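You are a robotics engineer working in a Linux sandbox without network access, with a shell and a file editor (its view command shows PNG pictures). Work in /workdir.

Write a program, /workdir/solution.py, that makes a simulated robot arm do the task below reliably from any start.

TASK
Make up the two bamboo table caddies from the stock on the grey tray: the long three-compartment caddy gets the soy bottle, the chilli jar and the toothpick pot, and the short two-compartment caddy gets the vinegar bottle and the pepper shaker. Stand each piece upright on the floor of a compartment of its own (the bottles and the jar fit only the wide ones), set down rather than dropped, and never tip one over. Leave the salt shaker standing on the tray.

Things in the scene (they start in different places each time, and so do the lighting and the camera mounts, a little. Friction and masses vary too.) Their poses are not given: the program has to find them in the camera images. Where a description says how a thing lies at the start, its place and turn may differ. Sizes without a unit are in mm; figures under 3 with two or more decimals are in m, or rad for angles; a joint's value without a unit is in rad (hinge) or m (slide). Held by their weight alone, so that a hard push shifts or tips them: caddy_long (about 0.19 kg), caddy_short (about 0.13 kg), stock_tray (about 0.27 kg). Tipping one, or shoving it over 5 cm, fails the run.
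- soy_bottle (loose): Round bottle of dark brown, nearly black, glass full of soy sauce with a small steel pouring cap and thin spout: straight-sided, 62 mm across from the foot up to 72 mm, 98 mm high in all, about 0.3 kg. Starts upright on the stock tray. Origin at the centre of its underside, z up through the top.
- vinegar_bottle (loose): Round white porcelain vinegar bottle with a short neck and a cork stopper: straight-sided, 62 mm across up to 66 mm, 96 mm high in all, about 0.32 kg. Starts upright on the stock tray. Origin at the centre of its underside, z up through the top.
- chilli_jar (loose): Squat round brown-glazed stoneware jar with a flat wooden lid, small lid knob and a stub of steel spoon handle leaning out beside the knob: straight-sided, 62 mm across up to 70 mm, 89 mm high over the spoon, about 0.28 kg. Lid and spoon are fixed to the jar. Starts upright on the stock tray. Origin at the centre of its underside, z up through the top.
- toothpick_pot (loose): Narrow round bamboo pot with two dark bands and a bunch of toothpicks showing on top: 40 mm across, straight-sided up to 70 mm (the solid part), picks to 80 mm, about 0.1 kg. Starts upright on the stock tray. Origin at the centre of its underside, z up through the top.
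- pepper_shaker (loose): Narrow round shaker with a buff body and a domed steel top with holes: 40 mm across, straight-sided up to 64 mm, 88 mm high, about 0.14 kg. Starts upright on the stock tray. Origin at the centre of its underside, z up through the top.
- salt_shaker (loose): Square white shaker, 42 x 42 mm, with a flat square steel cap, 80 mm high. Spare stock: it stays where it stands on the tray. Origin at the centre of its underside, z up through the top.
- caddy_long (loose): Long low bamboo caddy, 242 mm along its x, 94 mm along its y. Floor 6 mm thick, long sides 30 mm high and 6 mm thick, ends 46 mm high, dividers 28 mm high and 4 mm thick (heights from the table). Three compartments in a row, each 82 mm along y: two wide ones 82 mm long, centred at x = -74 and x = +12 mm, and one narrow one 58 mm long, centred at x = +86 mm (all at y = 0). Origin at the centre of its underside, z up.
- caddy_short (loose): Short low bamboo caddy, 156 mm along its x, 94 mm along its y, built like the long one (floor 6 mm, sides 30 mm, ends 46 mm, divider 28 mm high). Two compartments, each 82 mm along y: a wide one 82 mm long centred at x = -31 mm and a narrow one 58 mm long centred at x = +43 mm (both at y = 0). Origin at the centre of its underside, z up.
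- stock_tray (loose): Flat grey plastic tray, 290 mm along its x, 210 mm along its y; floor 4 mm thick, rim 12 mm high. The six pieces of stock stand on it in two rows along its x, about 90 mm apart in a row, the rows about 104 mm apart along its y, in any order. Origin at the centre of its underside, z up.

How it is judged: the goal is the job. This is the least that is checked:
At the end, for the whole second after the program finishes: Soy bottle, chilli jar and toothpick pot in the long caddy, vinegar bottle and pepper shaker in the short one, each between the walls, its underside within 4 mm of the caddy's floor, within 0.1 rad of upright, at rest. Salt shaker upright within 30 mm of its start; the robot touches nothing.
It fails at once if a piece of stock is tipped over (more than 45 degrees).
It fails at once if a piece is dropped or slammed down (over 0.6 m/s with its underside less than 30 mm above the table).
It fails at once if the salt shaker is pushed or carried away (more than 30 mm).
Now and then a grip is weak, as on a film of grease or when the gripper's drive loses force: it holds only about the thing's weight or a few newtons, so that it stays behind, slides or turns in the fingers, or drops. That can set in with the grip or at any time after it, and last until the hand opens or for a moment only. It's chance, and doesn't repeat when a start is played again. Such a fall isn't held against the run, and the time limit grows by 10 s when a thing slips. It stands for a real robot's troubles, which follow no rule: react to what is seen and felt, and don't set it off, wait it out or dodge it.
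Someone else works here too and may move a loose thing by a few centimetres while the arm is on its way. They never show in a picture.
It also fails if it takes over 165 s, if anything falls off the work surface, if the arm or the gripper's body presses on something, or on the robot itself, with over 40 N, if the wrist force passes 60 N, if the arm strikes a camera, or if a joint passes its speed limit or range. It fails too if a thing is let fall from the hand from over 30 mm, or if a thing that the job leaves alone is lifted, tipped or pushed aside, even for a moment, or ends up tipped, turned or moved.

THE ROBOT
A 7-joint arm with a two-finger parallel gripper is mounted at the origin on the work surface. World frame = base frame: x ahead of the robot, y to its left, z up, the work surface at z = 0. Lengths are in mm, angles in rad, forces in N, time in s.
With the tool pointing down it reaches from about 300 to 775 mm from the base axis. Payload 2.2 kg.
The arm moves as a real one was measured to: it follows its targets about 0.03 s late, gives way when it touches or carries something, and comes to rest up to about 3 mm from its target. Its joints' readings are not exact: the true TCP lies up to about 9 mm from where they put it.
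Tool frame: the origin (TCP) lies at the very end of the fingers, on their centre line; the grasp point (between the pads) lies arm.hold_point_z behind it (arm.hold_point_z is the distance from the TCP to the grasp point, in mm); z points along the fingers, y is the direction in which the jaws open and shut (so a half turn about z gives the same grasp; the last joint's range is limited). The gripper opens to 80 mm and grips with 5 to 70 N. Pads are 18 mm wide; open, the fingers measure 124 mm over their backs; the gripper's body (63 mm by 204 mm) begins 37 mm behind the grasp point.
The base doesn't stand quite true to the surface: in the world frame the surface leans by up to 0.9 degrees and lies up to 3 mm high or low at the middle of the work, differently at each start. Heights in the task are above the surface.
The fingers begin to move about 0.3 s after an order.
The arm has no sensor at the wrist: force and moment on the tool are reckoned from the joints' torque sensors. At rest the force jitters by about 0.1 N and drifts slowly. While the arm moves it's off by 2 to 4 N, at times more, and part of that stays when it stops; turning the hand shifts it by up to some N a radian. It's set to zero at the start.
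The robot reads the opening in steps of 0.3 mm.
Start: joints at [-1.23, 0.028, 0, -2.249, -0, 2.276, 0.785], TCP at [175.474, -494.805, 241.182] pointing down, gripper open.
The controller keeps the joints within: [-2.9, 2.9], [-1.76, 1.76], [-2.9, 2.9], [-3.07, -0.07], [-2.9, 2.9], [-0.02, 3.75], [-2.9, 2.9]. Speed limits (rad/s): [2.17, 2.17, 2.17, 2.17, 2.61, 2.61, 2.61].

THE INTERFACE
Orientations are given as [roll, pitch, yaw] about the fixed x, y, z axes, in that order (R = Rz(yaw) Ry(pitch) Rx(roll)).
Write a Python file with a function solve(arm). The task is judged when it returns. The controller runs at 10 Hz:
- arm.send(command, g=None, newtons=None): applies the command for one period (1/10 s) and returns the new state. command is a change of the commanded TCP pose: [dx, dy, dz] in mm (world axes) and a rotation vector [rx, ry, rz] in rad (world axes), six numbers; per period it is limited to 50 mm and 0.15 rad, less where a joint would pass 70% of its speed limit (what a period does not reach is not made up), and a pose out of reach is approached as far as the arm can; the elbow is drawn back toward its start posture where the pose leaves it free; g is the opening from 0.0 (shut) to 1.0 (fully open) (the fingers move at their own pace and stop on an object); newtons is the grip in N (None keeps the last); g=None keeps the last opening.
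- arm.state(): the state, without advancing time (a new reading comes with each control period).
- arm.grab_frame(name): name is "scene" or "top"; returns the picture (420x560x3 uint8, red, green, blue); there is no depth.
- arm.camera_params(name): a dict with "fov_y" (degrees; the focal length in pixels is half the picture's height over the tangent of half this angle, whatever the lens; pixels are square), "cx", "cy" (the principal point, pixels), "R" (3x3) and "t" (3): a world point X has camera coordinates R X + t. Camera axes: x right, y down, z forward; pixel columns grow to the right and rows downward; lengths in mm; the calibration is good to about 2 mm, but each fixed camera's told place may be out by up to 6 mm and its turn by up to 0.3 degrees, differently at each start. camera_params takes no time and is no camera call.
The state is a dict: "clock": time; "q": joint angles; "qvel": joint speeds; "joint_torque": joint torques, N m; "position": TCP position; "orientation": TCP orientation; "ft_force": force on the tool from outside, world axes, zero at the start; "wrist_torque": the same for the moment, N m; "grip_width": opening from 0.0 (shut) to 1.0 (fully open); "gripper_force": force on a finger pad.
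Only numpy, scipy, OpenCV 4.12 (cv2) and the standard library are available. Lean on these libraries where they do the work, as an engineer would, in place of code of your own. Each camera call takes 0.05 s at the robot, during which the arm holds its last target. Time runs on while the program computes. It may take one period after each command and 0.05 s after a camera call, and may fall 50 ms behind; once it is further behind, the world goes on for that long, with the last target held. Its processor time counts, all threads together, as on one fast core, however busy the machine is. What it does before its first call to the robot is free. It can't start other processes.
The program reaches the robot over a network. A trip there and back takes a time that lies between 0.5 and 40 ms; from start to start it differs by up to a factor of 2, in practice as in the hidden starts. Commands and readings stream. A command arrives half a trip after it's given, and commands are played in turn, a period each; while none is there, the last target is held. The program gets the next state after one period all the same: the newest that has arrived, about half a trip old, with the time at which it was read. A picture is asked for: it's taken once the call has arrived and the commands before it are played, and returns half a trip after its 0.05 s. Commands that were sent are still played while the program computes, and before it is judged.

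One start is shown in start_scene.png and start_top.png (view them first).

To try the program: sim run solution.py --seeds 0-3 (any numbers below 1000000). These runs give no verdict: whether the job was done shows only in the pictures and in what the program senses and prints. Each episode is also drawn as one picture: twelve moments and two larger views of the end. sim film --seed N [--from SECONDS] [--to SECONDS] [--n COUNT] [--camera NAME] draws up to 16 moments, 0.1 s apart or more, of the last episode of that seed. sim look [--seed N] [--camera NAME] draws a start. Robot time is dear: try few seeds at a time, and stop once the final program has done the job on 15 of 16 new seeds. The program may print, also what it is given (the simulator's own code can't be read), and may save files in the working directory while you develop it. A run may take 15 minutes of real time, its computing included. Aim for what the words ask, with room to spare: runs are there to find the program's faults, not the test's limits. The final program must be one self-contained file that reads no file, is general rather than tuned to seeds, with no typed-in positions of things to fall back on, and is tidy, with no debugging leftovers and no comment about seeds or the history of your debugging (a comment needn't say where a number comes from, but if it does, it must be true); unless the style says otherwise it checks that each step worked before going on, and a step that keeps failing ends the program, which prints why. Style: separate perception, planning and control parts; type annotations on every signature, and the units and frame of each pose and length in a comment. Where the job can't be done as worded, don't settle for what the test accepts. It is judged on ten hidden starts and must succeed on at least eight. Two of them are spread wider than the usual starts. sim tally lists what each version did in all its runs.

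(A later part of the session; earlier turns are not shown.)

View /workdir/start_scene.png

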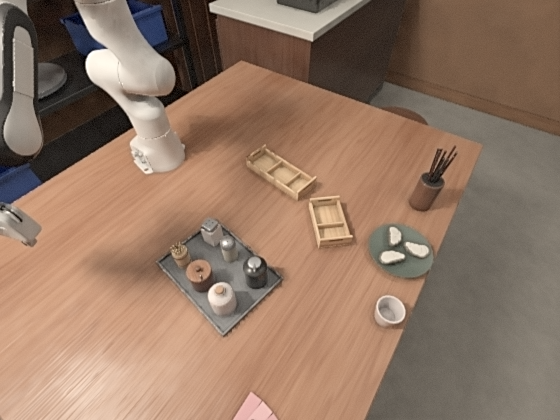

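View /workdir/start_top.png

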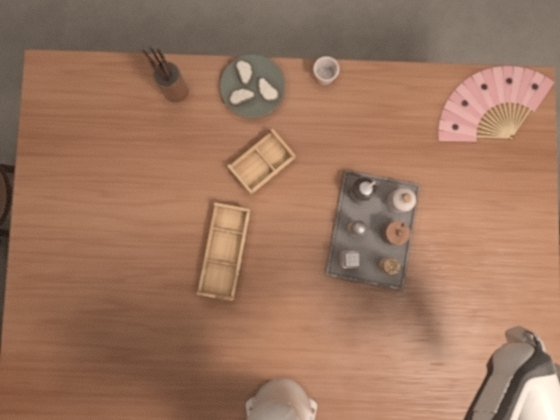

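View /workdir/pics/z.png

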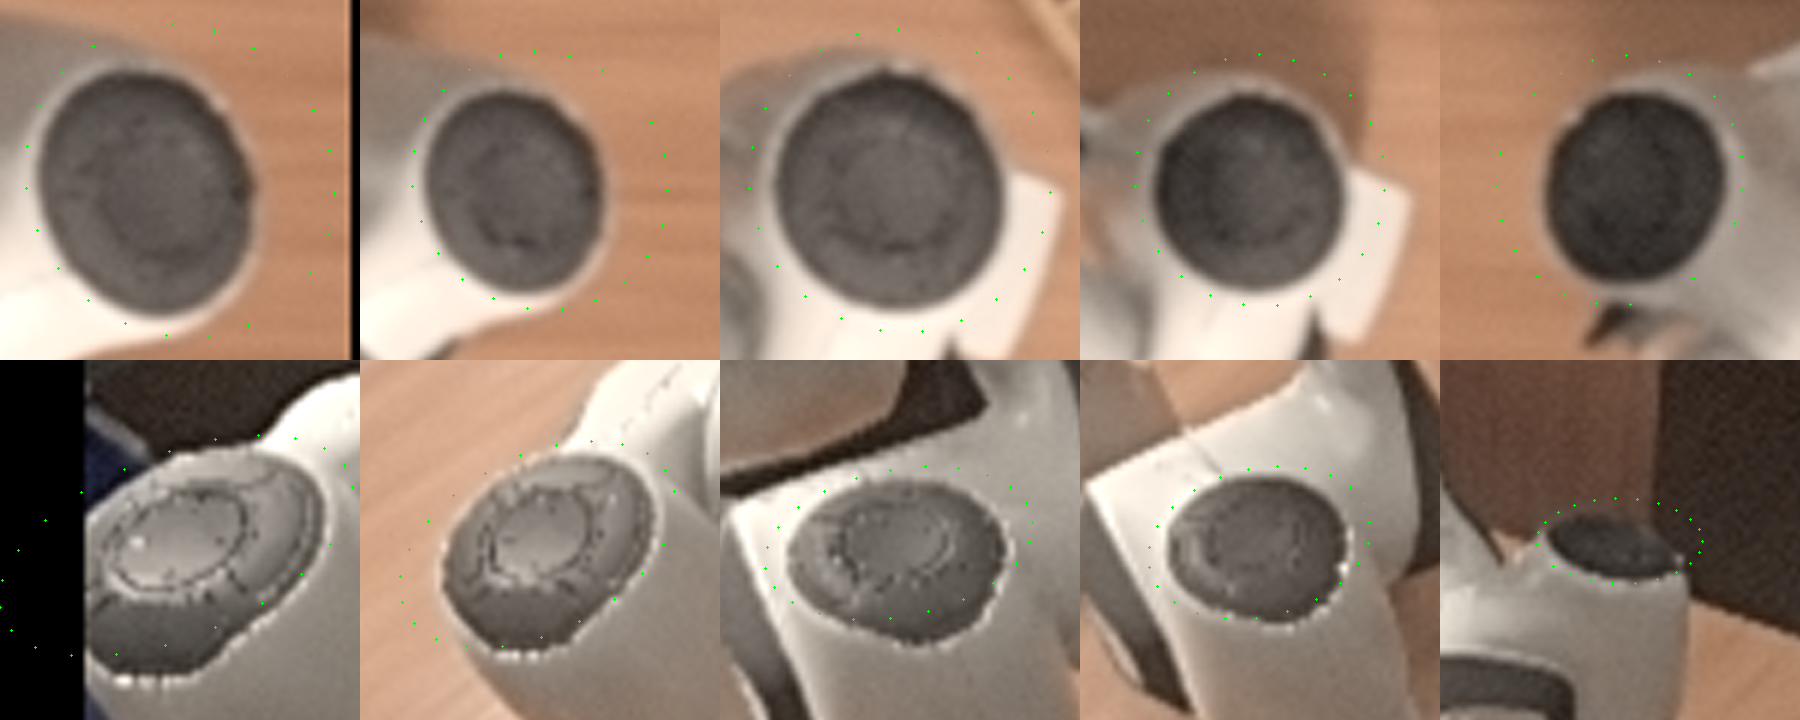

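```bash
cd /workdir; cat > dev/a_model.py <<'E'
"""Make up two bamboo table caddies from the stock on a tray.

The program finds the tray and the caddies, calibrates cameras, arm and table against each
other by touching the table in view of both cameras, and then moves one piece at a time. It
looks again just before each grasp and each set-down, and checks the result in the pictures.

Lengths are in mm, angles in rad, forces in N and times in s. Frames:
  base   the robot's world frame.
  table  the base frame, tilted and raised so that the work surface is z = 0.
  local  a thing's own frame: origin at the centre of its underside, z up.
  tool   origin at the TCP, z along the fingers, y along the travel of the jaws.
  px     picture column and row.
A "pose" is [x, y, yaw] in the table frame. The hand's yaw is that of the tool's x axis.
"""
from __future__ import annotations

from typing import Any, Callable, Iterable, NamedTuple

import cv2
import numpy as np
from scipy import ndimage, optimize, sparse
from scipy.sparse import csgraph
from scipy.spatial.transform import Rotation

Array = np.ndarray

# ======================================================================================
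# The things and the robot
# ======================================================================================


class PieceShape(NamedTuple):
    """A piece of stock; mm, local frame."""
    radius: float
    height: float
    grip_height: float  # of the TCP when the piece is held
    parts: tuple[tuple[tuple[float, float], ...], ...]  # convex stacks of (radius, z) rings
    colours: tuple[tuple[str, float, float], ...]  # (colour, radius, z) rings seen from above
    square: bool = False


class BoxShape(NamedTuple):
    """A caddy or the tray; mm, local frame."""
    length: float
    width: float
    wall: float
    floor: float
    side_height: float
    end_height: float
    dividers: tuple[float, ...] = ()  # x of each divider
    wide: tuple[float, ...] = ()  # x of the centres of the wide compartments
    narrow: tuple[float, ...] = ()  # x of the centres of the narrow ones


PIECES = {
    "soy": PieceShape(31, 98, 57, (((31, 0), (31, 72), (24, 80), (14, 85)), ((15, 84), (15, 92))),
                      (("dark", 23, 80), ("dark", 27, 76))),
    "vinegar": PieceShape(31, 96, 55, (((31, 0), (31, 66), (24, 76), (12, 82)), ((9, 88), (9, 96))),
                          (("wood", 4, 96), ("white", 18, 79), ("white", 25, 75))),
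    "chilli": PieceShape(31, 89, 53, (((31, 0), (31, 70)), ((31, 70), (31, 75)), ((5, 76), (5, 83))),
                         (("wood", 14, 75), ("wood", 26, 75))),
    "toothpick": PieceShape(20, 80, 53, (((20, 0), (20, 70)), ((20, 69), (20, 70))),
                            (("wood", 7, 76), ("wood", 15, 70))),
    "pepper": PieceShape(20, 88, 50, (((20, 0), (20, 64)), ((20, 64), (20, 72), (15, 82), (5, 88))),
                         (("grey", 6, 87), ("grey", 14, 82))),
    "salt": PieceShape(30, 80, 0, (((21, 0), (21, 70)), ((17, 79), (17, 80))),
                       (("grey", 6, 80), ("grey", 13, 80)), square=True),
}
BOXES = {
    "tray": BoxShape(290, 210, 5, 4, 12, 12),
    "long": BoxShape(242, 94, 6, 6, 30, 46, (-31, 55), (-74, 12), (86,)),
    "short": BoxShape(156, 94, 6, 6, 30, 46, (12,), (-31,), (43,)),
}
DIVIDER_HEIGHT = 28.0  # mm above the table
WIDE_SIZE, NARROW_SIZE = (82.0, 82.0), (58.0, 82.0)  # mm along a caddy's x and y
ORDERS = {"soy": "long", "chilli": "long", "toothpick": "long", "vinegar": "short", "pepper": "short"}

# Modified Denavit-Hartenberg rows: a (mm), d (mm), alpha (quarter turns).
LINKS = ((0, 333, 0), (0, 0, -1), (0, 316, 1), (82.5, 0, 1), (-82.5, 384, -1), (0, 0, 1), (88, 0, 1))
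TOOL_LENGTH = 219.2  # mm from the last joint's origin to the TCP
PALM_HEIGHT = 45.8  # mm from the TCP back to the gripper's body
FULL_OPENING = 80.0  # mm between the pads

# The part of the table that is searched and planned on; mm, table frame.
CELL = 3.0
GRID = np.stack(np.meshgrid(np.arange(120.0, 900.0, CELL), np.arange(-660.0, 660.0, CELL),
                            indexing="ij"), axis=-1)


def turn(yaw: float) -> Array:
    """The 2x2 matrix that turns by yaw (rad)."""
    return np.array([[np.cos(yaw), -np.sin(yaw)], [np.sin(yaw), np.cos(yaw)]])


def wrap(angle: float, period: float = 2 * np.pi) -> float:
    """The angle (rad) brought to within half a period of zero."""
    return (angle + period / 2) % period - period / 2


def bearing(xy: Array) -> float:
    """Direction (rad) of a horizontal vector."""
    return float(np.arctan2(xy[1], xy[0]))


def length(vectors: Array) -> Array:
    """Length along the last axis."""
    return np.sqrt((vectors * vectors).sum(axis=-1))


def at_height(xy: Array, z: float) -> Array:
    """Points (..., 2) with the height z added; mm, any frame."""
    return np.concatenate([xy, np.full(xy.shape[:-1] + (1,), z)], axis=-1)


def ring(radius: float, z: float, count: int = 24) -> Array:
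    """Points on a level circle about the z axis; mm, local frame."""
    angles = np.linspace(0, 2 * np.pi, count, endpoint=False)
    return at_height(radius * np.column_stack([np.cos(angles), np.sin(angles)]), z)


def to_table(poses: Array, points: Array) -> Array:
    """Local points (n, 3) of a thing at poses (..., 3) as (..., n, 3); mm, table frame."""
    cos, sin = np.cos(poses[..., 2:]), np.sin(poses[..., 2:])
    x = poses[..., :1] + cos * points[:, 0] - sin * points[:, 1]
    y = poses[..., 1:2] + sin * points[:, 0] + cos * points[:, 1]
    return np.stack([x, y, np.broadcast_to(points[:, 2], x.shape)], axis=-1)


def to_local(pose: Array, xy: Array) -> Array:
    """Table points (..., 2) in the local frame of a thing at pose; mm."""
    return (xy - pose[:2]) @ turn(pose[2])


def rectangle_distance(xy: Array, size: Iterable[float]) -> Array:
    """Distance (mm, negative inside) of points from a rectangle centred on their origin."""
    excess = np.abs(xy) - np.array(size) / 2
    return length(np.maximum(excess, 0)) + np.minimum(excess.max(axis=-1), 0)


def box_distance(name: str, pose: Array, xy: Array) -> Array:
    """Distance (mm, negative inside) of table points from the outline of a caddy or the tray."""
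    return rectangle_distance(to_local(pose, xy), BOXES[name][:2])


def on_grid(values: Array, xy: Array) -> Array:
    """Look up table points (mm) in a map laid out like GRID."""
    cells = np.clip(np.rint((xy - GRID[0, 0]) / CELL).astype(int), 0, np.array(values.shape) - 1)
    return values[cells[..., 0], cells[..., 1]]


def apply(frame: Array, points: Array) -> Array:
    """Points (mm) given in a 4x4 frame, in that frame's parent."""
    return points @ frame[:3, :3].T + frame[:3, 3]


def link_frames(joints: Array) -> Array:
    """The 4x4 frames of the seven links and of the tool; mm, base frame."""
    frames = [np.eye(4)]
    for (a, d, quarters), angle in zip(LINKS + ((0, TOOL_LENGTH, 0),), [*joints, -np.pi / 4]):
        ca, sa, cos, sin = 1 - abs(quarters), quarters, np.cos(angle), np.sin(angle)
        frames.append(frames[-1] @ np.array([[cos, -sin, 0, a], [sin * ca, cos * ca, -sa, -d * sa],
                                             [sin * sa, cos * sa, ca, d * ca], [0, 0, 0, 1]]))
    return np.array(frames[1:])


class StepFailed(Exception):
    """A step did not work; it can be tried again after a fresh look."""


class GiveUp(Exception):
    """The job cannot be finished."""


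E
cat > dev/b_percep.py <<'E'
# ======================================================================================
# Perception: cameras and pictures
# ======================================================================================


class Camera(NamedTuple):
    """A pinhole camera; camera coordinates are rotation @ (point - place)."""
    rotation: Array
    place: Array  # mm, table frame
    focal: float  # px
    centre: Array  # px

    def project(self, points: Array) -> Array:
        """Table points (mm) as px."""
        seen = (points - self.place) @ self.rotation.T
        return self.focal * seen[..., :2] / np.maximum(seen[..., 2:], 1.0) + self.centre

    def moved(self, change: Array) -> Camera:
        """This camera turned by change[:3] (rad) and shifted by change[3:] (mm, table frame)."""
        return self._replace(rotation=cv2.Rodrigues(change[:3])[0] @ self.rotation,
                             place=self.place + change[3:])


def sample(image: Array, pixels: Array) -> Array:
    """Interpolate an image at px positions (n, 2) or (m, n, 2); zero outside it."""
    where = pixels.astype(np.float32).reshape(-1, pixels.shape[-2], 2)
    return cv2.remap(image, where, None, cv2.INTER_LINEAR).reshape(pixels.shape[:-1] + image.shape[2:])


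def blank_out(mask: Array, pixels: Array) -> None:
    """Zero the convex hull of px positions in a mask."""
    hull = cv2.convexHull(np.rint(np.clip(pixels, -4000, 4000) * 8).astype(np.int32))
    cv2.fillConvexPoly(mask, hull, 0, shift=3)


def robot_outlines(camera: Camera, frames: Array) -> list[Array]:
    """Sets of px whose hulls cover the robot, given its link frames (mm, table frame)."""
    def block(half_x: float, y_range: tuple[float, float], z_range: tuple[float, float]) -> Array:
        corners = [(x, y, z) for x in (-half_x, half_x) for y in y_range for z in z_range]  # mm, tool
        return apply(frames[7], np.array(corners, float))

    def limb(start: Array, end: Array, radius: float) -> Array:
        ball = radius * np.vstack([ring(1, 0, 10), ring(0.7, 0.7, 8), ring(0.7, -0.7, 8), ring(0, 1, 1)])
        return np.vstack([start + ball, end + ball])

    origins = frames[:, :3, 3]
    wrist_low, wrist_high = apply(frames[7], np.array([[0, 0, -130.0], [0, 0, -270.0]]))
    forearm_bulge = apply(frames[4], np.array([0, 75.0, -40.0]))
    solids = [block(13, (15, 64), (-50, 2)), block(13, (-64, -15), (-50, 2)),
              block(30, (-106, 106), (-125, -43)), block(42, (-90, 90), (-170, -110)),
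              limb(wrist_low, wrist_high, 55), limb(origins[6], origins[5], 68),
              limb(origins[5], origins[3], 75), limb(forearm_bulge, origins[3], 70),
              limb(origins[3], origins[2], 105), limb(origins[2], origins[0], 95)]
    return [camera.project(solid) for solid in solids]


class View:
    """One picture, with the feature images that the models are matched against."""

    def __init__(self, picture: Array, camera: Camera, frames: Array) -> None:
        self.camera = camera
        logs = cv2.log(cv2.GaussianBlur(picture.astype(np.float32), (0, 0), 0.6) + 12)
        mix = np.array([[1 / 3, 1 / 3, 1 / 3], [1, 0, -1], [-0.45, 1, -0.55]], np.float32)
        self.colour = cv2.transform(logs, mix)  # log brightness, warmth, yellowness
        self.bright = np.ascontiguousarray(self.colour[..., 0])
        self.edges = self._edge_directions()
        self.clear = np.ones(picture.shape[:2], np.float32)  # 0 where the robot hides the scene
        for outline in robot_outlines(camera, frames):
            blank_out(self.clear, outline)

    def _edge_directions(self) -> Array:
        """Per pixel, edge strength times (cos, sin) of twice the direction of the edge's normal."""
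        dx, dy = (cv2.Scharr(self.colour, -1, *order, scale=1 / 32) for order in ((1, 0), (0, 1)))
        weights = np.array([[1, 3, 3]], np.float32)
        xx, yy, xy = (cv2.transform(product, weights) for product in (dx * dx, dy * dy, dx * dy))
        slope = cv2.sqrt(xx + yy) + 1e-6
        scale = 1 / (slope * (0.025 + cv2.GaussianBlur(slope, (0, 0), 1.5) + 0.3 * slope))
        return cv2.merge([(xx - yy) * scale, 2 * xy * scale])

    def edge_fit(self, pixels: Array, normals: Array) -> Array:
        """How well the picture has an edge at each px, square to each unit normal."""
        found = sample(self.edges, pixels)
        return (found[..., 0] * (normals[:, 0] ** 2 - normals[:, 1] ** 2)
                + found[..., 1] * 2 * normals[:, 0] * normals[:, 1])

    def from_above(self, image: Array, z: float) -> Array:
        """An image of this view laid out like GRID, for things z mm above the table."""
        return sample(image, self.camera.project(at_height(GRID, z)))


def lattice(centre: Array, spans: Iterable[float], steps: Iterable[float]) -> Array:
    """A regular grid of candidates within spans of centre."""
    axes = [step * np.arange(-round(span / step), round(span / step) + 1) for span, step in zip(spans, steps)]
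    return centre + np.stack(np.meshgrid(*axes, indexing="ij"), axis=-1).reshape(-1, len(axes))


def climb(score: Callable[[Array], Array], start: Array, spans: Iterable[float],
          steps: Iterable[float]) -> tuple[Array, float]:
    """Maximise a score on a grid about start, then on finer ones; the best point and its score."""
    spans, steps = np.array(spans, float), np.array(steps, float)
    for _ in range(3):
        candidates = lattice(start, spans, steps)
        scores = score(candidates)
        start = candidates[scores.argmax()]
        steps = steps / 3
        spans = np.where(spans > 0, 2 * steps, 0)
    return start, float(scores.max())


# ======================================================================================
# Perception: the tray and the caddies
# ======================================================================================


def wall_tops(shape: BoxShape, spacing: float = 9.0) -> tuple[Array, Array]:
    """Points along the tops of the walls, and the wall's direction at each; mm, local frame."""
    end, side = (shape.length - shape.wall) / 2, (shape.width - shape.wall) / 2
    along, across = (np.linspace(-half + 8, half - 8, int(2 * half / spacing)) for half in (end, side))
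    crossings = [(-end, shape.end_height), (end, shape.end_height)]
    crossings += [(x, DIVIDER_HEIGHT) for x in shape.dividers]
    rows = [(x, y, shape.side_height, 1, 0, 0) for y in (-side, side) for x in along]
    rows += [(x, y, z, 0, 1, 0) for x, z in crossings for y in across]
    return np.array(rows)[:, :3], np.array(rows)[:, 3:]


def box_score(name: str, views: list[View], masks: list[Array], poses: Array) -> Array:
    """For each pose, how well the box's wall tops fall on thin bright lines; about 0 to 1."""
    points, directions = wall_tops(BOXES[name])
    tops, ahead = to_table(poses, points), to_table(poses, points + directions)
    total, count = 0.0, 0.1 * len(points)
    for view, mask in zip(views, masks):
        pixels = view.camera.project(tops)
        tangent = view.camera.project(ahead) - pixels
        aside = 2.0 * tangent[..., ::-1] * (1, -1) / length(tangent)[..., None]
        middle, left, right = (sample(view.bright, pixels + k * aside) for k in (0, 1, -1))
        ridge = middle - (left + right) / 2 - 0.3 * np.abs(left - right)
        seen = sample(mask, pixels)
        total = total + (seen * ridge / (np.abs(ridge) + 0.12)).sum(axis=-1)
        count = count + seen.sum(axis=-1)
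    return total / count


def fit_box(name: str, views: list[View], masks: list[Array], guess: Array, reach: float,
            swing: float) -> tuple[Array, float]:
    """The best pose within reach (mm) and swing (rad) of a guessed one, and its score."""
    return climb(lambda poses: box_score(name, views, masks, poses), guess,
                 (reach, reach, swing), (3.5, 3.5, 9 / BOXES[name].length))


def rectangle_candidates(evidence: Array, shape: BoxShape, count: int) -> list[Array]:
    """Poses at which a map (like GRID) is high inside the box's outline and low around it."""
    coarse = cv2.blur(evidence, (3, 3))[::2, ::2]
    half = int((np.hypot(shape.length, shape.width) / 2 + 15) / (2 * CELL))
    patch = lattice(np.zeros(2), [2 * CELL * half] * 2, [2 * CELL] * 2).reshape(2 * half + 1, -1, 2)
    yaws = np.arange(0, np.pi, np.pi / 30)
    responses = []
    for yaw in yaws:
        distance = rectangle_distance(patch @ turn(yaw), shape[:2])
        inside, around = distance < 0, (distance > 2) & (distance < 18)
        responses.append(cv2.filter2D(coarse, -1, inside / inside.sum() - around / around.sum()))
    best, best_yaw = np.max(responses, axis=0), yaws[np.argmax(responses, axis=0)]
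    peaks = np.argwhere(best == ndimage.maximum_filter(best, 9))
    peaks = peaks[np.argsort(-best[tuple(peaks.T)])[:count]]
    return [np.append(GRID[2 * i, 2 * j], best_yaw[i, j]) for i, j in peaks]


def find_boxes(top: View) -> dict[str, Array]:
    """Poses of the tray (grey) and the caddies (yellower than the table), searched everywhere."""
    poses: dict[str, Array] = {}
    for name, shape in BOXES.items():
        colour = top.from_above(top.colour, shape.side_height)
        table = np.median(colour[::4, ::4], axis=(0, 1))
        if name == "tray":
            evidence = np.clip(2 - 3 * colour[..., 1] / table[1], 0, 1)
        else:
            evidence = np.clip((colour[..., 2] - table[2]) / 0.06, 0, 1) * (colour[..., 1] > table[1] / 2)
        evidence *= top.from_above(top.clear, shape.side_height)
        for other, pose in poses.items():
            evidence[box_distance(other, pose, GRID) < 3] = 0
        fits = [fit_box(name, [top], [top.clear], guess + (0, 0, flip), 11, 0.1)
                for guess in rectangle_candidates(evidence, shape, 2 if shape.dividers else 1)
                for flip in ((0, np.pi) if shape.dividers else (0,))]
        poses[name], score = max(fits, key=lambda fit: fit[1])
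        DBG(name, poses[name], [round(f[1], 2) for f in fits])  #DBG
        if score < BOX_SEEN:
            raise StepFailed(f"cannot find the {name} box")
    return poses


BOX_SEEN = 0.2
E
cat > dev/dbg.py <<'E'
def DBG(*a):  #DBG
    with np.printoptions(precision=2, suppress=True, linewidth=200): print(*a)  #DBG
E
cat > dev/t1.py <<'E'
import sys,pickle,time; sys.path.insert(0,'dev')
from w import *
def load(s):
    d=pickle.load(open(f"data/s{s}.pkl","rb"));cams={}
    for c in("top","scene"):
        p=d[c+"_p"];cams[c]=Camera(p['R'],-p['R'].T@p['t'],210/np.tan(np.radians(p['fov_y']/2)),np.array([p['cx'],p['cy']]))
    return d,cams
if __name__=="__main__":
  T=[];cv2.setNumThreads(1)
  for s in range(20):
    d,cams=load(s);t=time.process_time();fr=link_frames(d['state']['q'])
    V={c:View(d[c][0],cams[c],fr) for c in cams};t1=time.process_time()
    B=find_boxes(V['top']);print(s,t1-t,time.process_time()-t1)
    im=d['top'][0].copy()
    for n,p in B.items():
        q,sc=fit_box(n,[V['scene']],[V['scene'].clear],p,28,.04);DBG('      scene',n,q-p,round(sc,2),length(p[:2]).round())
        for u in cams['top'].project(to_table(p,wall_tops(BOXES[n])[0])): im[int(u[1]+.5),int(u[0]+.5)]=(0,0,255)
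    T.append(im[90:320,60:500])
  cv2.imwrite('pics/z.png',np.vstack([np.hstack(T[i*4:i*4+4]) for i in range(5)])[...,::-1])
E
cat dev/a_model.py dev/dbg.py dev/b_percep.py > dev/w.py; OPENBLAS_NUM_THREADS=1 python3 dev/t1.py
```

View /workdir/pics/z.png

```text
tray [497.61 348.78   2.79] [0.15]
Traceback (most recent call last):
  File "/workdir/dev/t1.py", line 13, in <module>
    B=find_boxes(V['top']);print(s,t1-t,time.process_time()-t1)
  File "/workdir/dev/w.py", line 361, in find_boxes
    raise StepFailed(f"cannot find the {name} box")
w.StepFailed: cannot find the tray box
```

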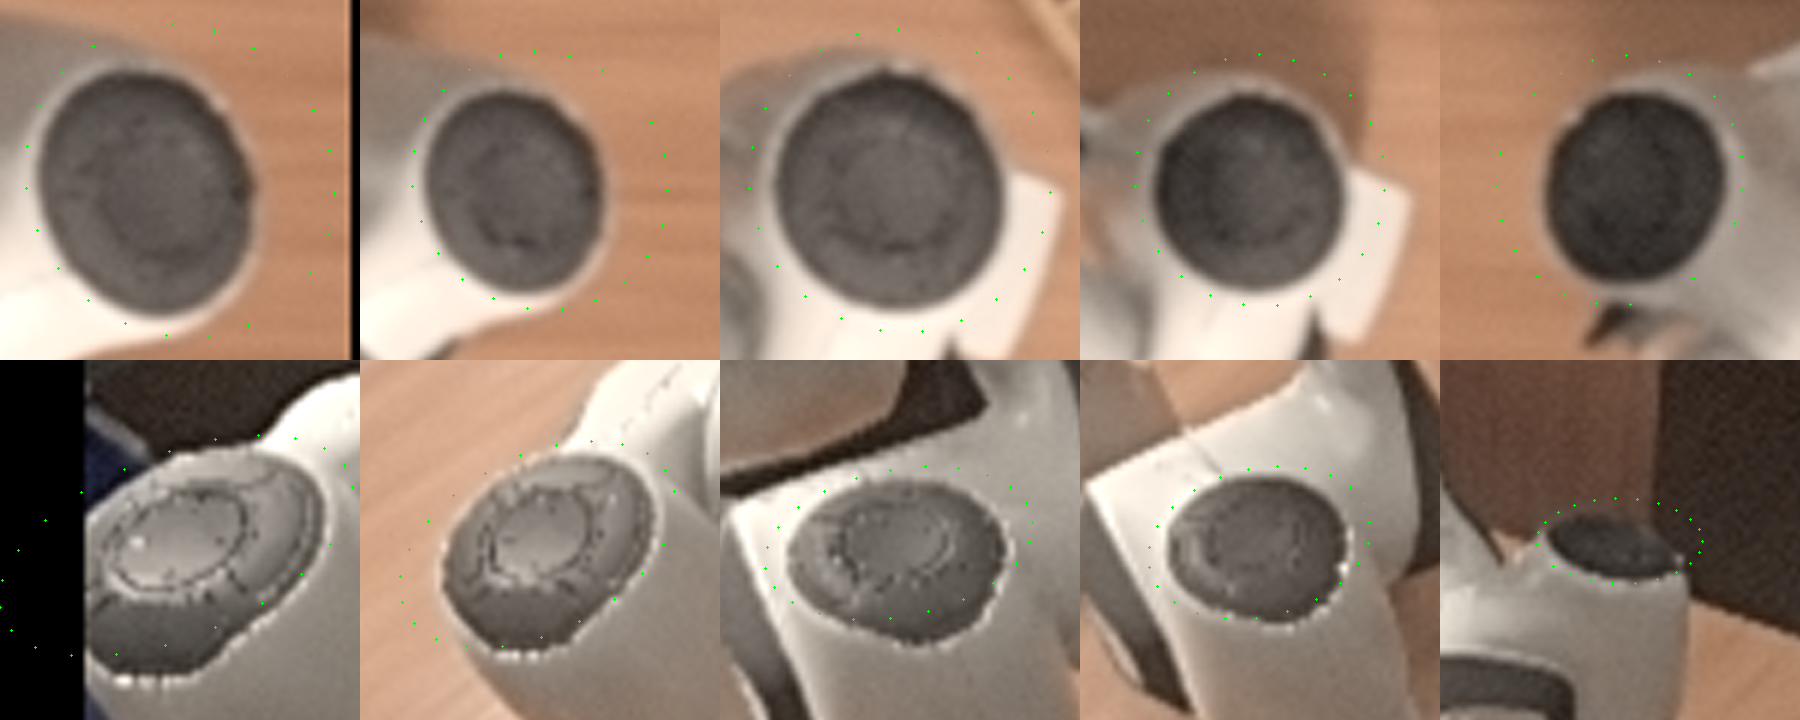

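```bash
cd /workdir; python3 - <<'E'
s=open('dev/b_percep.py').read()
a=s.index('def wall_tops');b=s.index('def fit_box')
s=s[:a]+'''def wall_tops(shape: BoxShape) -> tuple[Array, Array]:
    """Points along the tops of the walls, and each wall's anticlockwise direction; mm, local frame."""
    end, side = (shape.length - shape.wall) / 2, (shape.width - shape.wall) / 2
    along, across = (np.linspace(-half + 8, half - 8, int(half / 5)) for half in (end, side))
    crossings = [(-end, shape.end_height), (end, shape.end_height)]
    crossings += [(x, DIVIDER_HEIGHT) for x in shape.dividers]
    rows = [(x, y, shape.side_height, -np.sign(y), 0, 0) for y in (-side, side) for x in along]
    rows += [(x, y, z, 0, np.sign(x), 0) for x, z in crossings for y in across]
    return np.array(rows)[:, :3], np.array(rows)[:, 3:]


def box_score(name: str, views: list[View], masks: list[Array], poses: Array) -> Array:
    """How well each pose fits (about 0 to 1), leaving out the px at which a view's mask is zero.

    A caddy's wall tops show as thin bright lines, the tray's outline as a step from grey to wood.
    """
    points, directions = wall_tops(BOXES[name])
    tops = to_table(poses, points)
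    ahead = to_table(poses, points + directions) - tops
    total, count = 0.0, 0.1 * len(points)
    for view, mask in zip(views, masks):
        line = tops.copy()
        if name == "tray":  # a wall that faces the camera meets the wood at its foot
            sight = view.camera.place - tops
            line[..., 2] *= ahead[..., 0] * sight[..., 1] > ahead[..., 1] * sight[..., 0]
        pixels = view.camera.project(line)
        tangent = view.camera.project(line + ahead) - pixels
        outward = 2.0 * tangent[..., ::-1] * (-1, 1) / length(tangent)[..., None]
        if name == "tray":
            inner, middle, outer = (sample(view.warmth, pixels + k * outward) for k in (-1, 0, 1))
            contrast = np.minimum(outer - middle, middle - inner)
        else:
            inner, middle, outer = (sample(view.bright, pixels + k * outward) for k in (-1, 0, 1))
            contrast = middle - (inner + outer) / 2 - 0.3 * np.abs(inner - outer)
        seen = sample(mask, pixels)
        total = total + (seen * contrast / (np.abs(contrast) + 0.12)).sum(axis=-1)
        count = count + seen.sum(axis=-1)
    return total / count


'''+s[b:]
s=s.replace("self.bright = np.ascontiguousarray(self.colour[..., 0])","self.bright, self.warmth, _ = cv2.split(self.colour)")
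open('dev/b_percep.py','w').write(s)
E
sed -i 's/BoxShape(290, 210, 5, 4/BoxShape(290, 210, 0, 4/' dev/a_model.py
cat dev/a_model.py dev/dbg.py dev/b_percep.py > dev/w.py; OPENBLAS_NUM_THREADS=1 python3 dev/t1.py
```

View /workdir/pics/z.png

```text
tray [499.56 348.     2.79] [0.42]
long [ 784.89 -652.28    1.46] [0.02, 0.01, -0.04, -0.04]
Traceback (most recent call last):
  File "/workdir/dev/t1.py", line 13, in <module>
    B=find_boxes(V['top']);print(s,t1-t,time.process_time()-t1)
  File "/workdir/dev/w.py", line 373, in find_boxes
    raise StepFailed(f"cannot find the {name} box")
w.StepFailed: cannot find the long box
```

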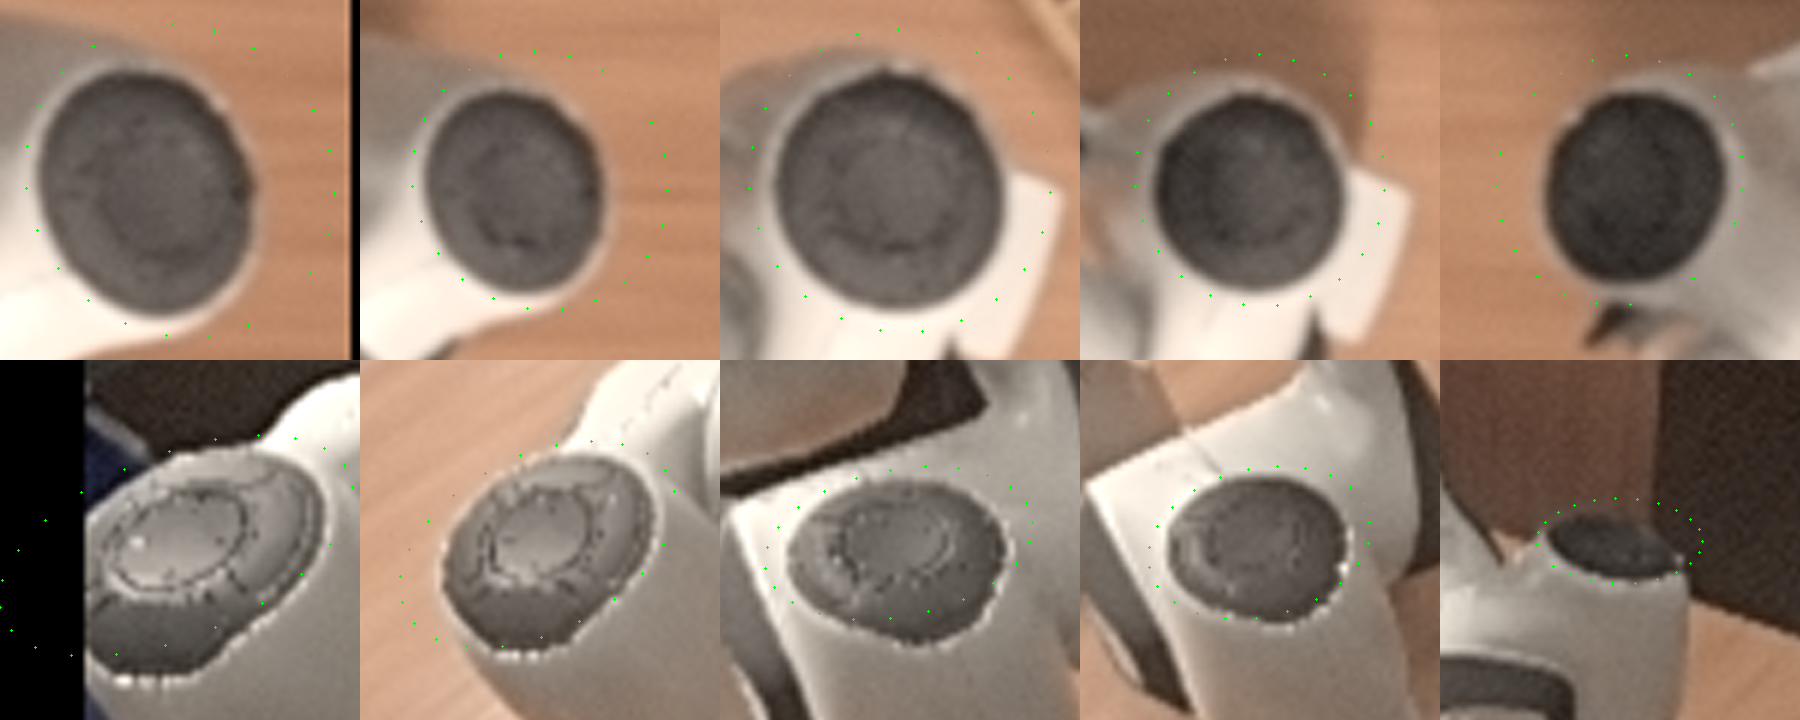

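```bash
cd /workdir; cat > dev/t2.py <<'E'
from t1 import *
T=[]
for s in (0,8,13,11):
    d,cams=load(s);v=View(d['top'][0],cams['top'],link_frames(d['state']['q']))
    c=v.from_above(v.colour,30);m=np.median(c,(0,1));print(m)
    g=lambda x:np.repeat(np.clip(x,0,255)[...,None],3,2).astype(np.uint8)
    T.append(np.hstack([(v.from_above(d['top'][0],30)*(.5+.5*v.from_above(v.clear,30)[...,None])).astype(np.uint8),g(c[...,1]*300),g(100+(c[...,2]-m[2])*1500),g(length(v.from_above(v.edges,30))*300)])[::-1,::-1])
cv2.imwrite('pics/z.png',np.vstack(T)[...,::-1])
E
python3 dev/t2.py
```

View /workdir/pics/z.png

```text
[ 4.9761944e+00  5.5632043e-01 -3.9355829e-03]
[ 4.848735e+00  5.130645e-01 -4.977362e-04]
[ 4.882167    0.4922529  -0.00657131]
[4.994173   0.5806204  0.01525975]
```

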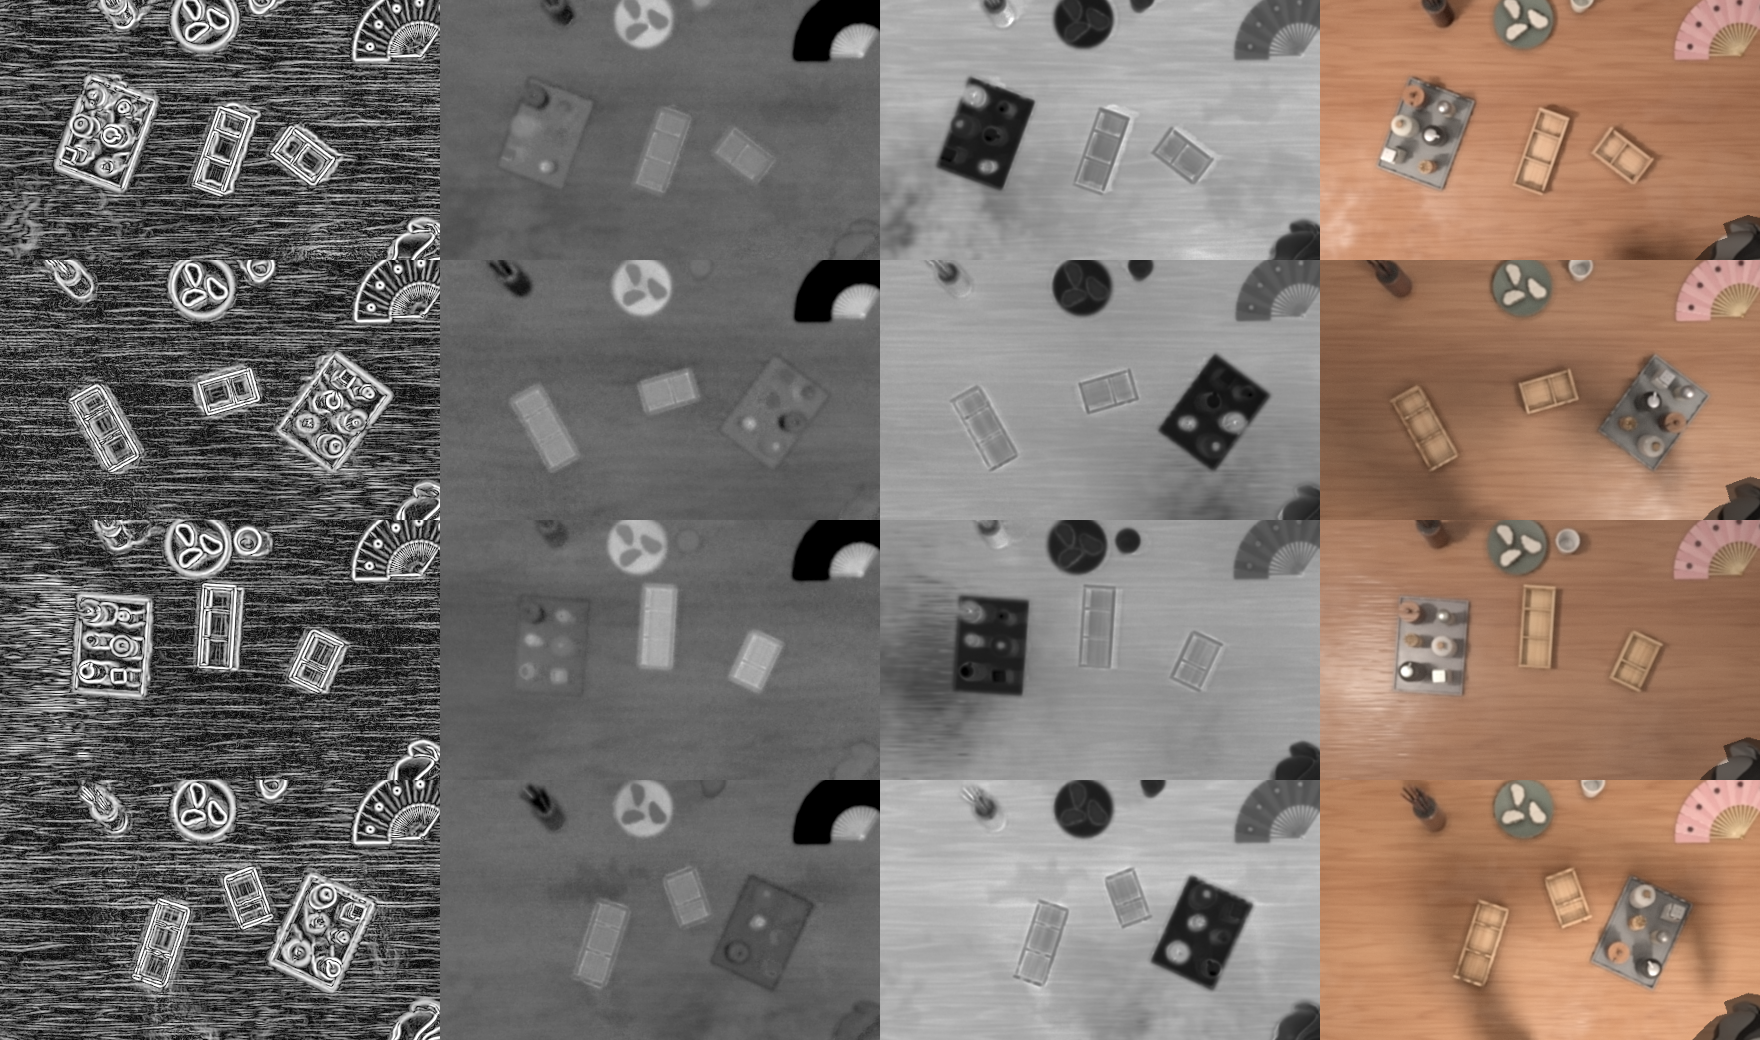

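```bash
cd /workdir; python3 - <<'E'
s=open('dev/b_percep.py').read()
s=s.replace("table[2]) / 0.06, 0, 1)","table[2]) / 0.025, 0, 1)")
s=s.replace("        responses.append(cv2.filter2D(coarse, -1, inside / inside.sum() - around / around.sum()))","        kernel = inside / inside.sum() - around / around.sum()\n        responses.append(cv2.filter2D(coarse, -1, kernel, borderType=cv2.BORDER_CONSTANT))")
s=s.replace("2 if shape.dividers else 1)","3)").replace("(0.025 + cv2","(0.04 + cv2")
s=s.replace("BOX_SEEN = 0.2\n",'''# ======================================================================================
# Perception: the pieces
# ======================================================================================


def piece_parts(name: str, pose: Array, floor: float) -> list[Array]:
    """Surface points of each convex part of a piece standing floor mm high; mm, table frame."""
    shape = PIECES[name]

    def section(radius: float, z: float) -> Array:
        return ring(radius * np.sqrt(2), z + floor, 4) if shape.square else ring(radius, z + floor)

    return [to_table(pose, np.vstack([section(*row) for row in part])) for part in shape.parts]


def piece_contour(camera: Camera, parts: list[Array]) -> tuple[Array, Array]:
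    """Px and unit normals along the outlines of parts; later parts hide earlier ones."""
    pixels, normals = np.zeros((0, 2)), np.zeros((0, 2))
    for part in parts:
        corners = cv2.convexHull(camera.project(part).astype(np.float32))[:, 0]
        sides = np.roll(corners, -1, axis=0) - corners
        sizes = length(sides) + 1e-6
        outward = sides[:, ::-1] * (1, -1) / sizes[:, None]
        shown = ((pixels[:, None] - corners) * outward).sum(axis=-1).max(axis=1) > 0.8
        ends = np.cumsum(sizes)
        stations = np.arange(0, ends[-1], 1.5)
        side = np.searchsorted(ends, stations)
        outline = corners[side] + sides[side] * (1 - (ends[side] - stations) / sizes[side])[:, None]
        pixels, normals = np.vstack([pixels[shown], outline]), np.vstack([normals[shown], outward[side]])
    return pixels, normals


def colour_fit(kind: str, colour: Array, light: float) -> Array:
    """How well samples of View.colour match a named colour (0 to 1), given the usual log brightness."""
    bright, warm = colour[..., 0] - light, np.clip((colour[..., 1] - 0.2) / 0.2, 0, 1)
    dark = np.clip((-0.3 - bright) / 0.3, 0, 1)
    white = np.clip((bright + 0.3) / 0.3, 0, 1)
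    return {"wood": warm, "dark": dark * (1 - warm), "white": white * (1 - warm),
            "grey": (1 - dark / 2) * (1 - warm)}[kind]


def piece_scorer(name: str, views: list[View], masks: list[Array], pose: Array,
                 floor: float) -> Callable[[Array], Array]:
    """A score (about 0 to 1) of outline and colour for places (n, 2; mm, table frame) near pose."""
    parts = piece_parts(name, pose, floor)
    contours = [piece_contour(view.camera, parts) for view in views]
    rings = [(kind, to_table(pose, ring(radius, z + floor, 10))) for kind, radius, z in PIECES[name].colours]
    anchor = floor + 65

    def score(places: Array) -> Array:
        edge_sum, edge_count, colour_sum, colour_count = 0.0, 12.0, 0.0, 2.0
        for view, mask, (pixels, normals) in zip(views, masks, contours):
            project = view.camera.project
            shifts = (project(at_height(places, anchor)) - project(at_height(pose[:2], anchor)))[:, None]
            seen = sample(mask, pixels + shifts)
            edge_sum = edge_sum + (seen * view.edge_fit(pixels + shifts, normals)).sum(axis=1)
            edge_count = edge_count + seen.sum(axis=1)
            for kind, points in rings:
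                spots = project(points) + shifts
                seen = sample(mask, spots)
                misfit = 1 - colour_fit(kind, sample(view.colour, spots), view.light)
                colour_sum = colour_sum + (seen * misfit).sum(axis=1)
                colour_count = colour_count + seen.sum(axis=1)
        return edge_sum / edge_count - 0.5 * colour_sum / colour_count

    return score


def fit_piece(name: str, views: list[View], masks: list[Array], guess: Array, floor: float,
              reach: float) -> tuple[Array, float]:
    """The best pose within reach (mm) of a guessed one, at the same yaw, and its score."""
    for span in (reach, 2.5):
        place, score = climb(piece_scorer(name, views, masks, guess, floor), guess[:2], (span, span), (2.5, 2.5))
        guess = np.append(place, guess[2])
    return guess, score


def find_pieces(views: list[View], tray: Array) -> dict[str, Array]:
    """Tell which piece stands near which of the tray's six places, and fit their poses."""
    slots = to_table(tray, np.array([(x, y, 0) for x in (-90, 0, 90) for y in (-52, 52)], float))
    masks = [view.clear for view in views]

    def best_fit(name: str, slot: Array) -> tuple[Array, float]:
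        yaws = np.arange(6) * np.pi / 12 if PIECES[name].square else (0.0,)
        return max((fit_piece(name, views, masks, slot + (0, 0, yaw), BOXES["tray"].floor, 20) for yaw in yaws),
                   key=lambda fit: fit[1])

    fits = [[best_fit(name, slot) for slot in slots] for name in PIECES]
    _, chosen = optimize.linear_sum_assignment([[fit[1] for fit in row] for row in fits], maximize=True)
    DBG([(n, round(row[k][1], 2), round(max(f[1] for j, f in enumerate(row) if j != k), 2)) for n, row, k in zip(PIECES, fits, chosen)])  #DBG
    return {name: row[slot][0] for name, row, slot in zip(PIECES, fits, chosen)}


''')
s=s.replace("\n\ndef wall_tops","\nBOX_SEEN = 0.15  # least box_score of a box that is really there\n\n\ndef wall_tops")
open('dev/b_percep.py','w').write(s)
E
cat > dev/c_cal.py <<'E'
# ======================================================================================
# Perception: calibration of the cameras, the arm and the table against each other
# ======================================================================================

WORK_CENTRE = np.array([520.0, 0.0, 0.0])  # mm, base frame; the table's lean is taken about here
PAD_CENTRE = np.array([0.0, 0.0, -9.0])  # mm, tool frame
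WRIST_LINK = 5  # index of the link that carries the dark cap


def cap_rim(count: int = 40) -> Array:
    """The rim of the dark cap on top of the wrist; mm, frame of the link that carries it."""
    angles = np.linspace(0, 2 * np.pi, count, endpoint=False)
    height = CAP[3] + CAP[4] * np.cos(angles) + CAP[5] * np.cos(2 * angles) + CAP[6] * np.cos(3 * angles)
    return np.column_stack([CAP[0] + CAP[1] * np.cos(angles), height, CAP[7] + CAP[2] * np.sin(angles)])


CAP = np.array([88, 35, 34, 70, -6, -2, -1, 0.])


def find_cap(view: View, frames: Array) -> Array | None:
    """Px of the middle of the wrist cap's rim, searched near where the link frames put it."""
    rim = apply(frames[WRIST_LINK], cap_rim())
    middle = rim.mean(axis=0)
    sight = view.camera.place - middle
    pixels = view.camera.project(rim)
    if sight[2] < 0.55 * length(sight) or pixels.min() < 8 or (pixels + 8 > view.bright.shape[::-1]).any():
        return None
    outward = pixels - pixels.mean(axis=0)
    outward /= length(outward)[:, None]

    def score(shifts: Array) -> Array:
        inner, outer = (np.exp(sample(view.bright, pixels + shifts[:, None] + k * outward)) for k in (-1, 1))
        return ((outer - inner) / (np.abs(outer - inner) + 50)).mean(axis=1)

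    shift, quality = climb(score, np.zeros(2), (14, 14), (1, 1))
    DBG("cap", shift, round(quality, 2))  #DBG
    return view.camera.project(middle) + shift if quality > 0.25 else None


def find_pads(view: View, frames: Array) -> Array | None:
    """Px of the point midway between the black pads of the open fingers."""
    pad = lattice(PAD_CENTRE + (0, FULL_OPENING / 2 + 3.5, 0), (6, 2, 6), (6, 2, 3))
    pixels = view.camera.project(apply(frames[7], np.vstack([pad, pad * (1, -1, 1)])))

    def score(shifts: Array) -> Array:
        return view.light - sample(view.bright, pixels + shifts[:, None]).mean(axis=1)

    shift, darkness = climb(score, np.zeros(2), (7, 7), (1, 1))
    DBG("pads", shift, round(darkness, 2))  #DBG
    return view.camera.project(apply(frames[7], PAD_CENTRE)) + shift if darkness > 0.4 else None


class Calibration:
    """A least-squares estimate of the errors of both cameras, the joint readings and the table."""

    # Expected sizes: each camera's turn (rad) and place (mm), the joint offsets (rad), and the
    # table's lean (rad) and height (mm).
    SPREAD = np.array(2 * ([0.003] * 3 + [3.5] * 3) + [0.004] * 7 + [0.01, 0.01, 2.5])

    def __init__(self, told: list[Camera]) -> None:
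        self.told = told
        self.marks: list[tuple[int, Array, int, Array, Array]] = []  # camera, joints, link, point, px
        self.touches: list[Array] = []  # joints with the finger ends on the table
        self.ties: list[tuple[Array, Array, float]] = []  # px of the same points in both cameras, z
        self.errors = np.zeros(len(self.SPREAD))  # in units of SPREAD
        self._adopt(self.errors)

    def _adopt(self, errors: Array) -> None:
        """Set the cameras, the joint offsets and the base-to-table frame from scaled errors."""
        values = errors * self.SPREAD
        lean = cv2.Rodrigues(np.append(values[19:21], 0))[0]
        self.base = np.eye(4)
        self.base[:3, :3], self.base[:3, 3] = lean, WORK_CENTRE - lean @ WORK_CENTRE - (0, 0, values[21])
        self.joint_offsets = values[12:19]
        moved = [camera.moved(change) for camera, change in zip(self.told, values[:12].reshape(2, 6))]
        self.cameras = [camera._replace(rotation=camera.rotation @ lean.T, place=apply(self.base, camera.place))
                        for camera in moved]

    def frames(self, joints: Array) -> Array:
        """Link and tool frames for these joint readings; mm, table frame."""
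        return self.base @ link_frames(joints + self.joint_offsets)

    def tie(self, views: list[View], boxes: dict[str, Array]) -> None:
        """Note where both cameras see the ends of the boxes, whose poses the top camera gave."""
        top, scene = views
        for name, pose in boxes.items():
            shape = BOXES[name]
            other, score = fit_box(name, [scene], [scene.clear], pose, 32, 0.04)
            DBG("tie", name, other - pose, round(score, 2))  #DBG
            if score > BOX_SEEN:
                ends = ring(shape.length / 3, shape.side_height, 2)
                self.ties.append((top.camera.project(to_table(pose, ends)),
                                  scene.camera.project(to_table(other, ends)), shape.side_height))

    def note_hand(self, views: list[View], joints: Array, pads: bool) -> None:
        """Note where the cameras see the wrist cap and, if asked, the scene camera the pads."""
        frames = self.frames(joints)
        found = [(index, WRIST_LINK, cap_rim().mean(axis=0), find_cap(view, frames))
                 for index, view in enumerate(views)]
        if pads:
            found.append((1, 7, PAD_CENTRE, find_pads(views[1], frames)))
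        self.marks += [(index, joints, link, point, pixel) for index, link, point, pixel in found
                       if pixel is not None]

    def _misfits(self, errors: Array) -> Array:
        """Every misfit in units of its expected size; large ones are damped as likely outliers."""
        self._adopt(errors)
        top, scene = self.cameras
        misfits = [(self.cameras[index].project(apply(self.frames(joints)[link], point)) - pixel) / 0.4
                   for index, joints, link, point, pixel in self.marks]
        misfits += [(scene.project(top.on_level(in_top, z)) - in_scene).ravel() / 0.5
                    for in_top, in_scene, z in self.ties]
        misfits.append([self.frames(joints)[7, 2, 3] / 0.4 for joints in self.touches])
        stacked = np.concatenate(misfits)
        return np.append(stacked / (1 + (stacked / 2) ** 2) ** 0.25, errors)

    def solve(self) -> None:
        """Fit the errors to all that has been noted."""
        self.errors = optimize.least_squares(self._misfits, self.errors, ftol=1e-3, max_nfev=15).x
        DBG("misfits", self._misfits(self.errors)[:-22], "\n errors", self.errors)  #DBG
        self._adopt(self.errors)


E
python3 - <<'E'
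s=open('dev/b_percep.py').read()
s=s.replace('''    def moved(''','''    def on_level(self, pixels: Array, z: float) -> Array:
        """The table points (mm) at height z that show at these px."""
        rays = at_height((pixels - self.centre) / self.focal, 1.0) @ self.rotation
        return self.place + rays * (z - self.place[2]) / rays[..., 2:]

    def moved(''')
open('dev/b_percep.py','w').write(s)
s=open('dev/t1.py').read()
s=s[:s.index('if __name__')]+'''
if __name__=="__main__":
  T=[];cv2.setNumThreads(1);out={}
  for s in range(20):
    d,cams=load(s);t=time.process_time();q=d['state']['q'];cal=Calibration([cams['top'],cams['scene']])
    mk=lambda:[View(d[c][0],k,cal.frames(q)) for c,k in zip(cams,cal.cameras)]
    V=mk();B=find_boxes(V[0]);t1=time.process_time();cal.tie(V,B);cal.solve();V=mk();t2=time.process_time()
    B={n:fit_box(n,V,[v.clear for v in V],p,14,.04)[0] for n,p in B.items()}
    P=find_pieces(V,B['tray']);print('SEED',s,np.round([t1-t,t2-t1,time.process_time()-t2],2),[tuple(to_local(B['tray'],p[:2]).round().tolist()) for p in P.values()])
    out[s]=(cal.cameras,B,P)
    for c,v in zip(cams,V):
        k=2.6;u=v.camera.project(at_height(B['tray'][:2],40));M=np.array([[k,0,160-k*u[0]],[0,k,160-k*u[1]]]);im=cv2.warpAffine(d[c][0],M,(320,320),flags=cv2.INTER_CUBIC)
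        for n,p in P.items():
            for x in piece_contour(v.camera,piece_parts(n,p,4))[0]: cv2.circle(im,tuple(np.rint(160+k*(x-u)).astype(int)),0,(0,255,0),-1)
            cv2.putText(im,n[:2],tuple((160+k*(v.camera.project(at_height(p[:2],80))-u)+12).astype(int)),0,.45,(255,255,0))
        T.append(im)
  pickle.dump(out,open('data/fits.pkl','wb'))
  T+=[T[0]*0]*2
  for j,r in enumerate((range(4),range(4,7))): cv2.imwrite(f'pics/z{j}.png',np.vstack([np.hstack(T[i*6:i*6+6]) for i in r])[...,::-1])
'''
open('dev/t1.py','w').write(s)
E
cat dev/a_model.py dev/dbg.py dev/b_percep.py dev/c_cal.py > dev/w.py; OPENBLAS_NUM_THREADS=1 python3 dev/t1.py | grep -v errors
```

```text
tray [499.56 348.     2.79] [0.42, 0.03, 0.03]
long [442.61  -3.06   5.95] [0.41, 0.47, -0.01, -0.03, 0.18, 0.2]
short [ 430.44 -246.56    0.92] [-0.01, -0.01, 0.48, 0.43, -0.03, -0.03]
tie tray [-15.17  14.39  -0.01] 0.27
tie long [-12.06   3.5   -0.01] 0.47
tie short [-9.72 -0.39  0.01] 0.54
misfits [-1.    0.42  0.23  1.14  0.82 -0.07 -0.34 -0.39  0.38 -0.4  -0.06  0.08] 
Traceback (most recent call last):
  File "/workdir/dev/t1.py", line 16, in <module>
    P=find_pieces(V,B['tray']);print('SEED',s,np.round([t1-t,t2-t1,time.process_time()-t2],2),[tuple(to_local(B['tray'],p[:2]).round().tolist()) for p in P.values()])
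  File "/workdir/dev/w.py", line 472, in find_pieces
    fits = [[best_fit(name, slot) for slot in slots] for name in PIECES]
             ~~~~~~~~^^^^^^^^^^^^
  File "/workdir/dev/w.py", line 469, in best_fit
    return max((fit_piece(name, views, masks, slot + (0, 0, yaw), BOXES["tray"].floor, 20) for yaw in yaws),
  File "/workdir/dev/w.py", line 469, in <genexpr>
    return max((fit_piece(name, views, masks, slot + (0, 0, yaw), BOXES["tray"].floor, 20) for yaw in yaws),
                ~~~~~~~~~^^^^^^^^^^^^^^^^^^^^^^^^^^^^^^^^^^^^^^^^^^^^^^^^^^^^^^^^^^^^^^^^^
  File "/workdir/dev/w.py", line 457, in fit_piece
    place, score = climb(piece_scorer(name, views, masks, guess, floor), guess[:2], (span, span), (2.5, 2.5))
                   ~~~~~^^^^^^^^^^^^^^^^^^^^^^^^^^^^^^^^^^^^^^^^^^^^^^^^^^^^^^^^^^^^^^^^^^^^^^^^^^^^^^^^^^^^^
  File "/workdir/dev/w.py", line 283, in climb
    scores = score(candidates)
  File "/workdir/dev/w.py", line 445, in score
    misfit = 1 - colour_fit(kind, sample(view.colour, spots), view.light)
                                                              ^^^^^^^^^^
AttributeError: 'View' object has no attribute 'light'. Did you mean: 'bright'?
```

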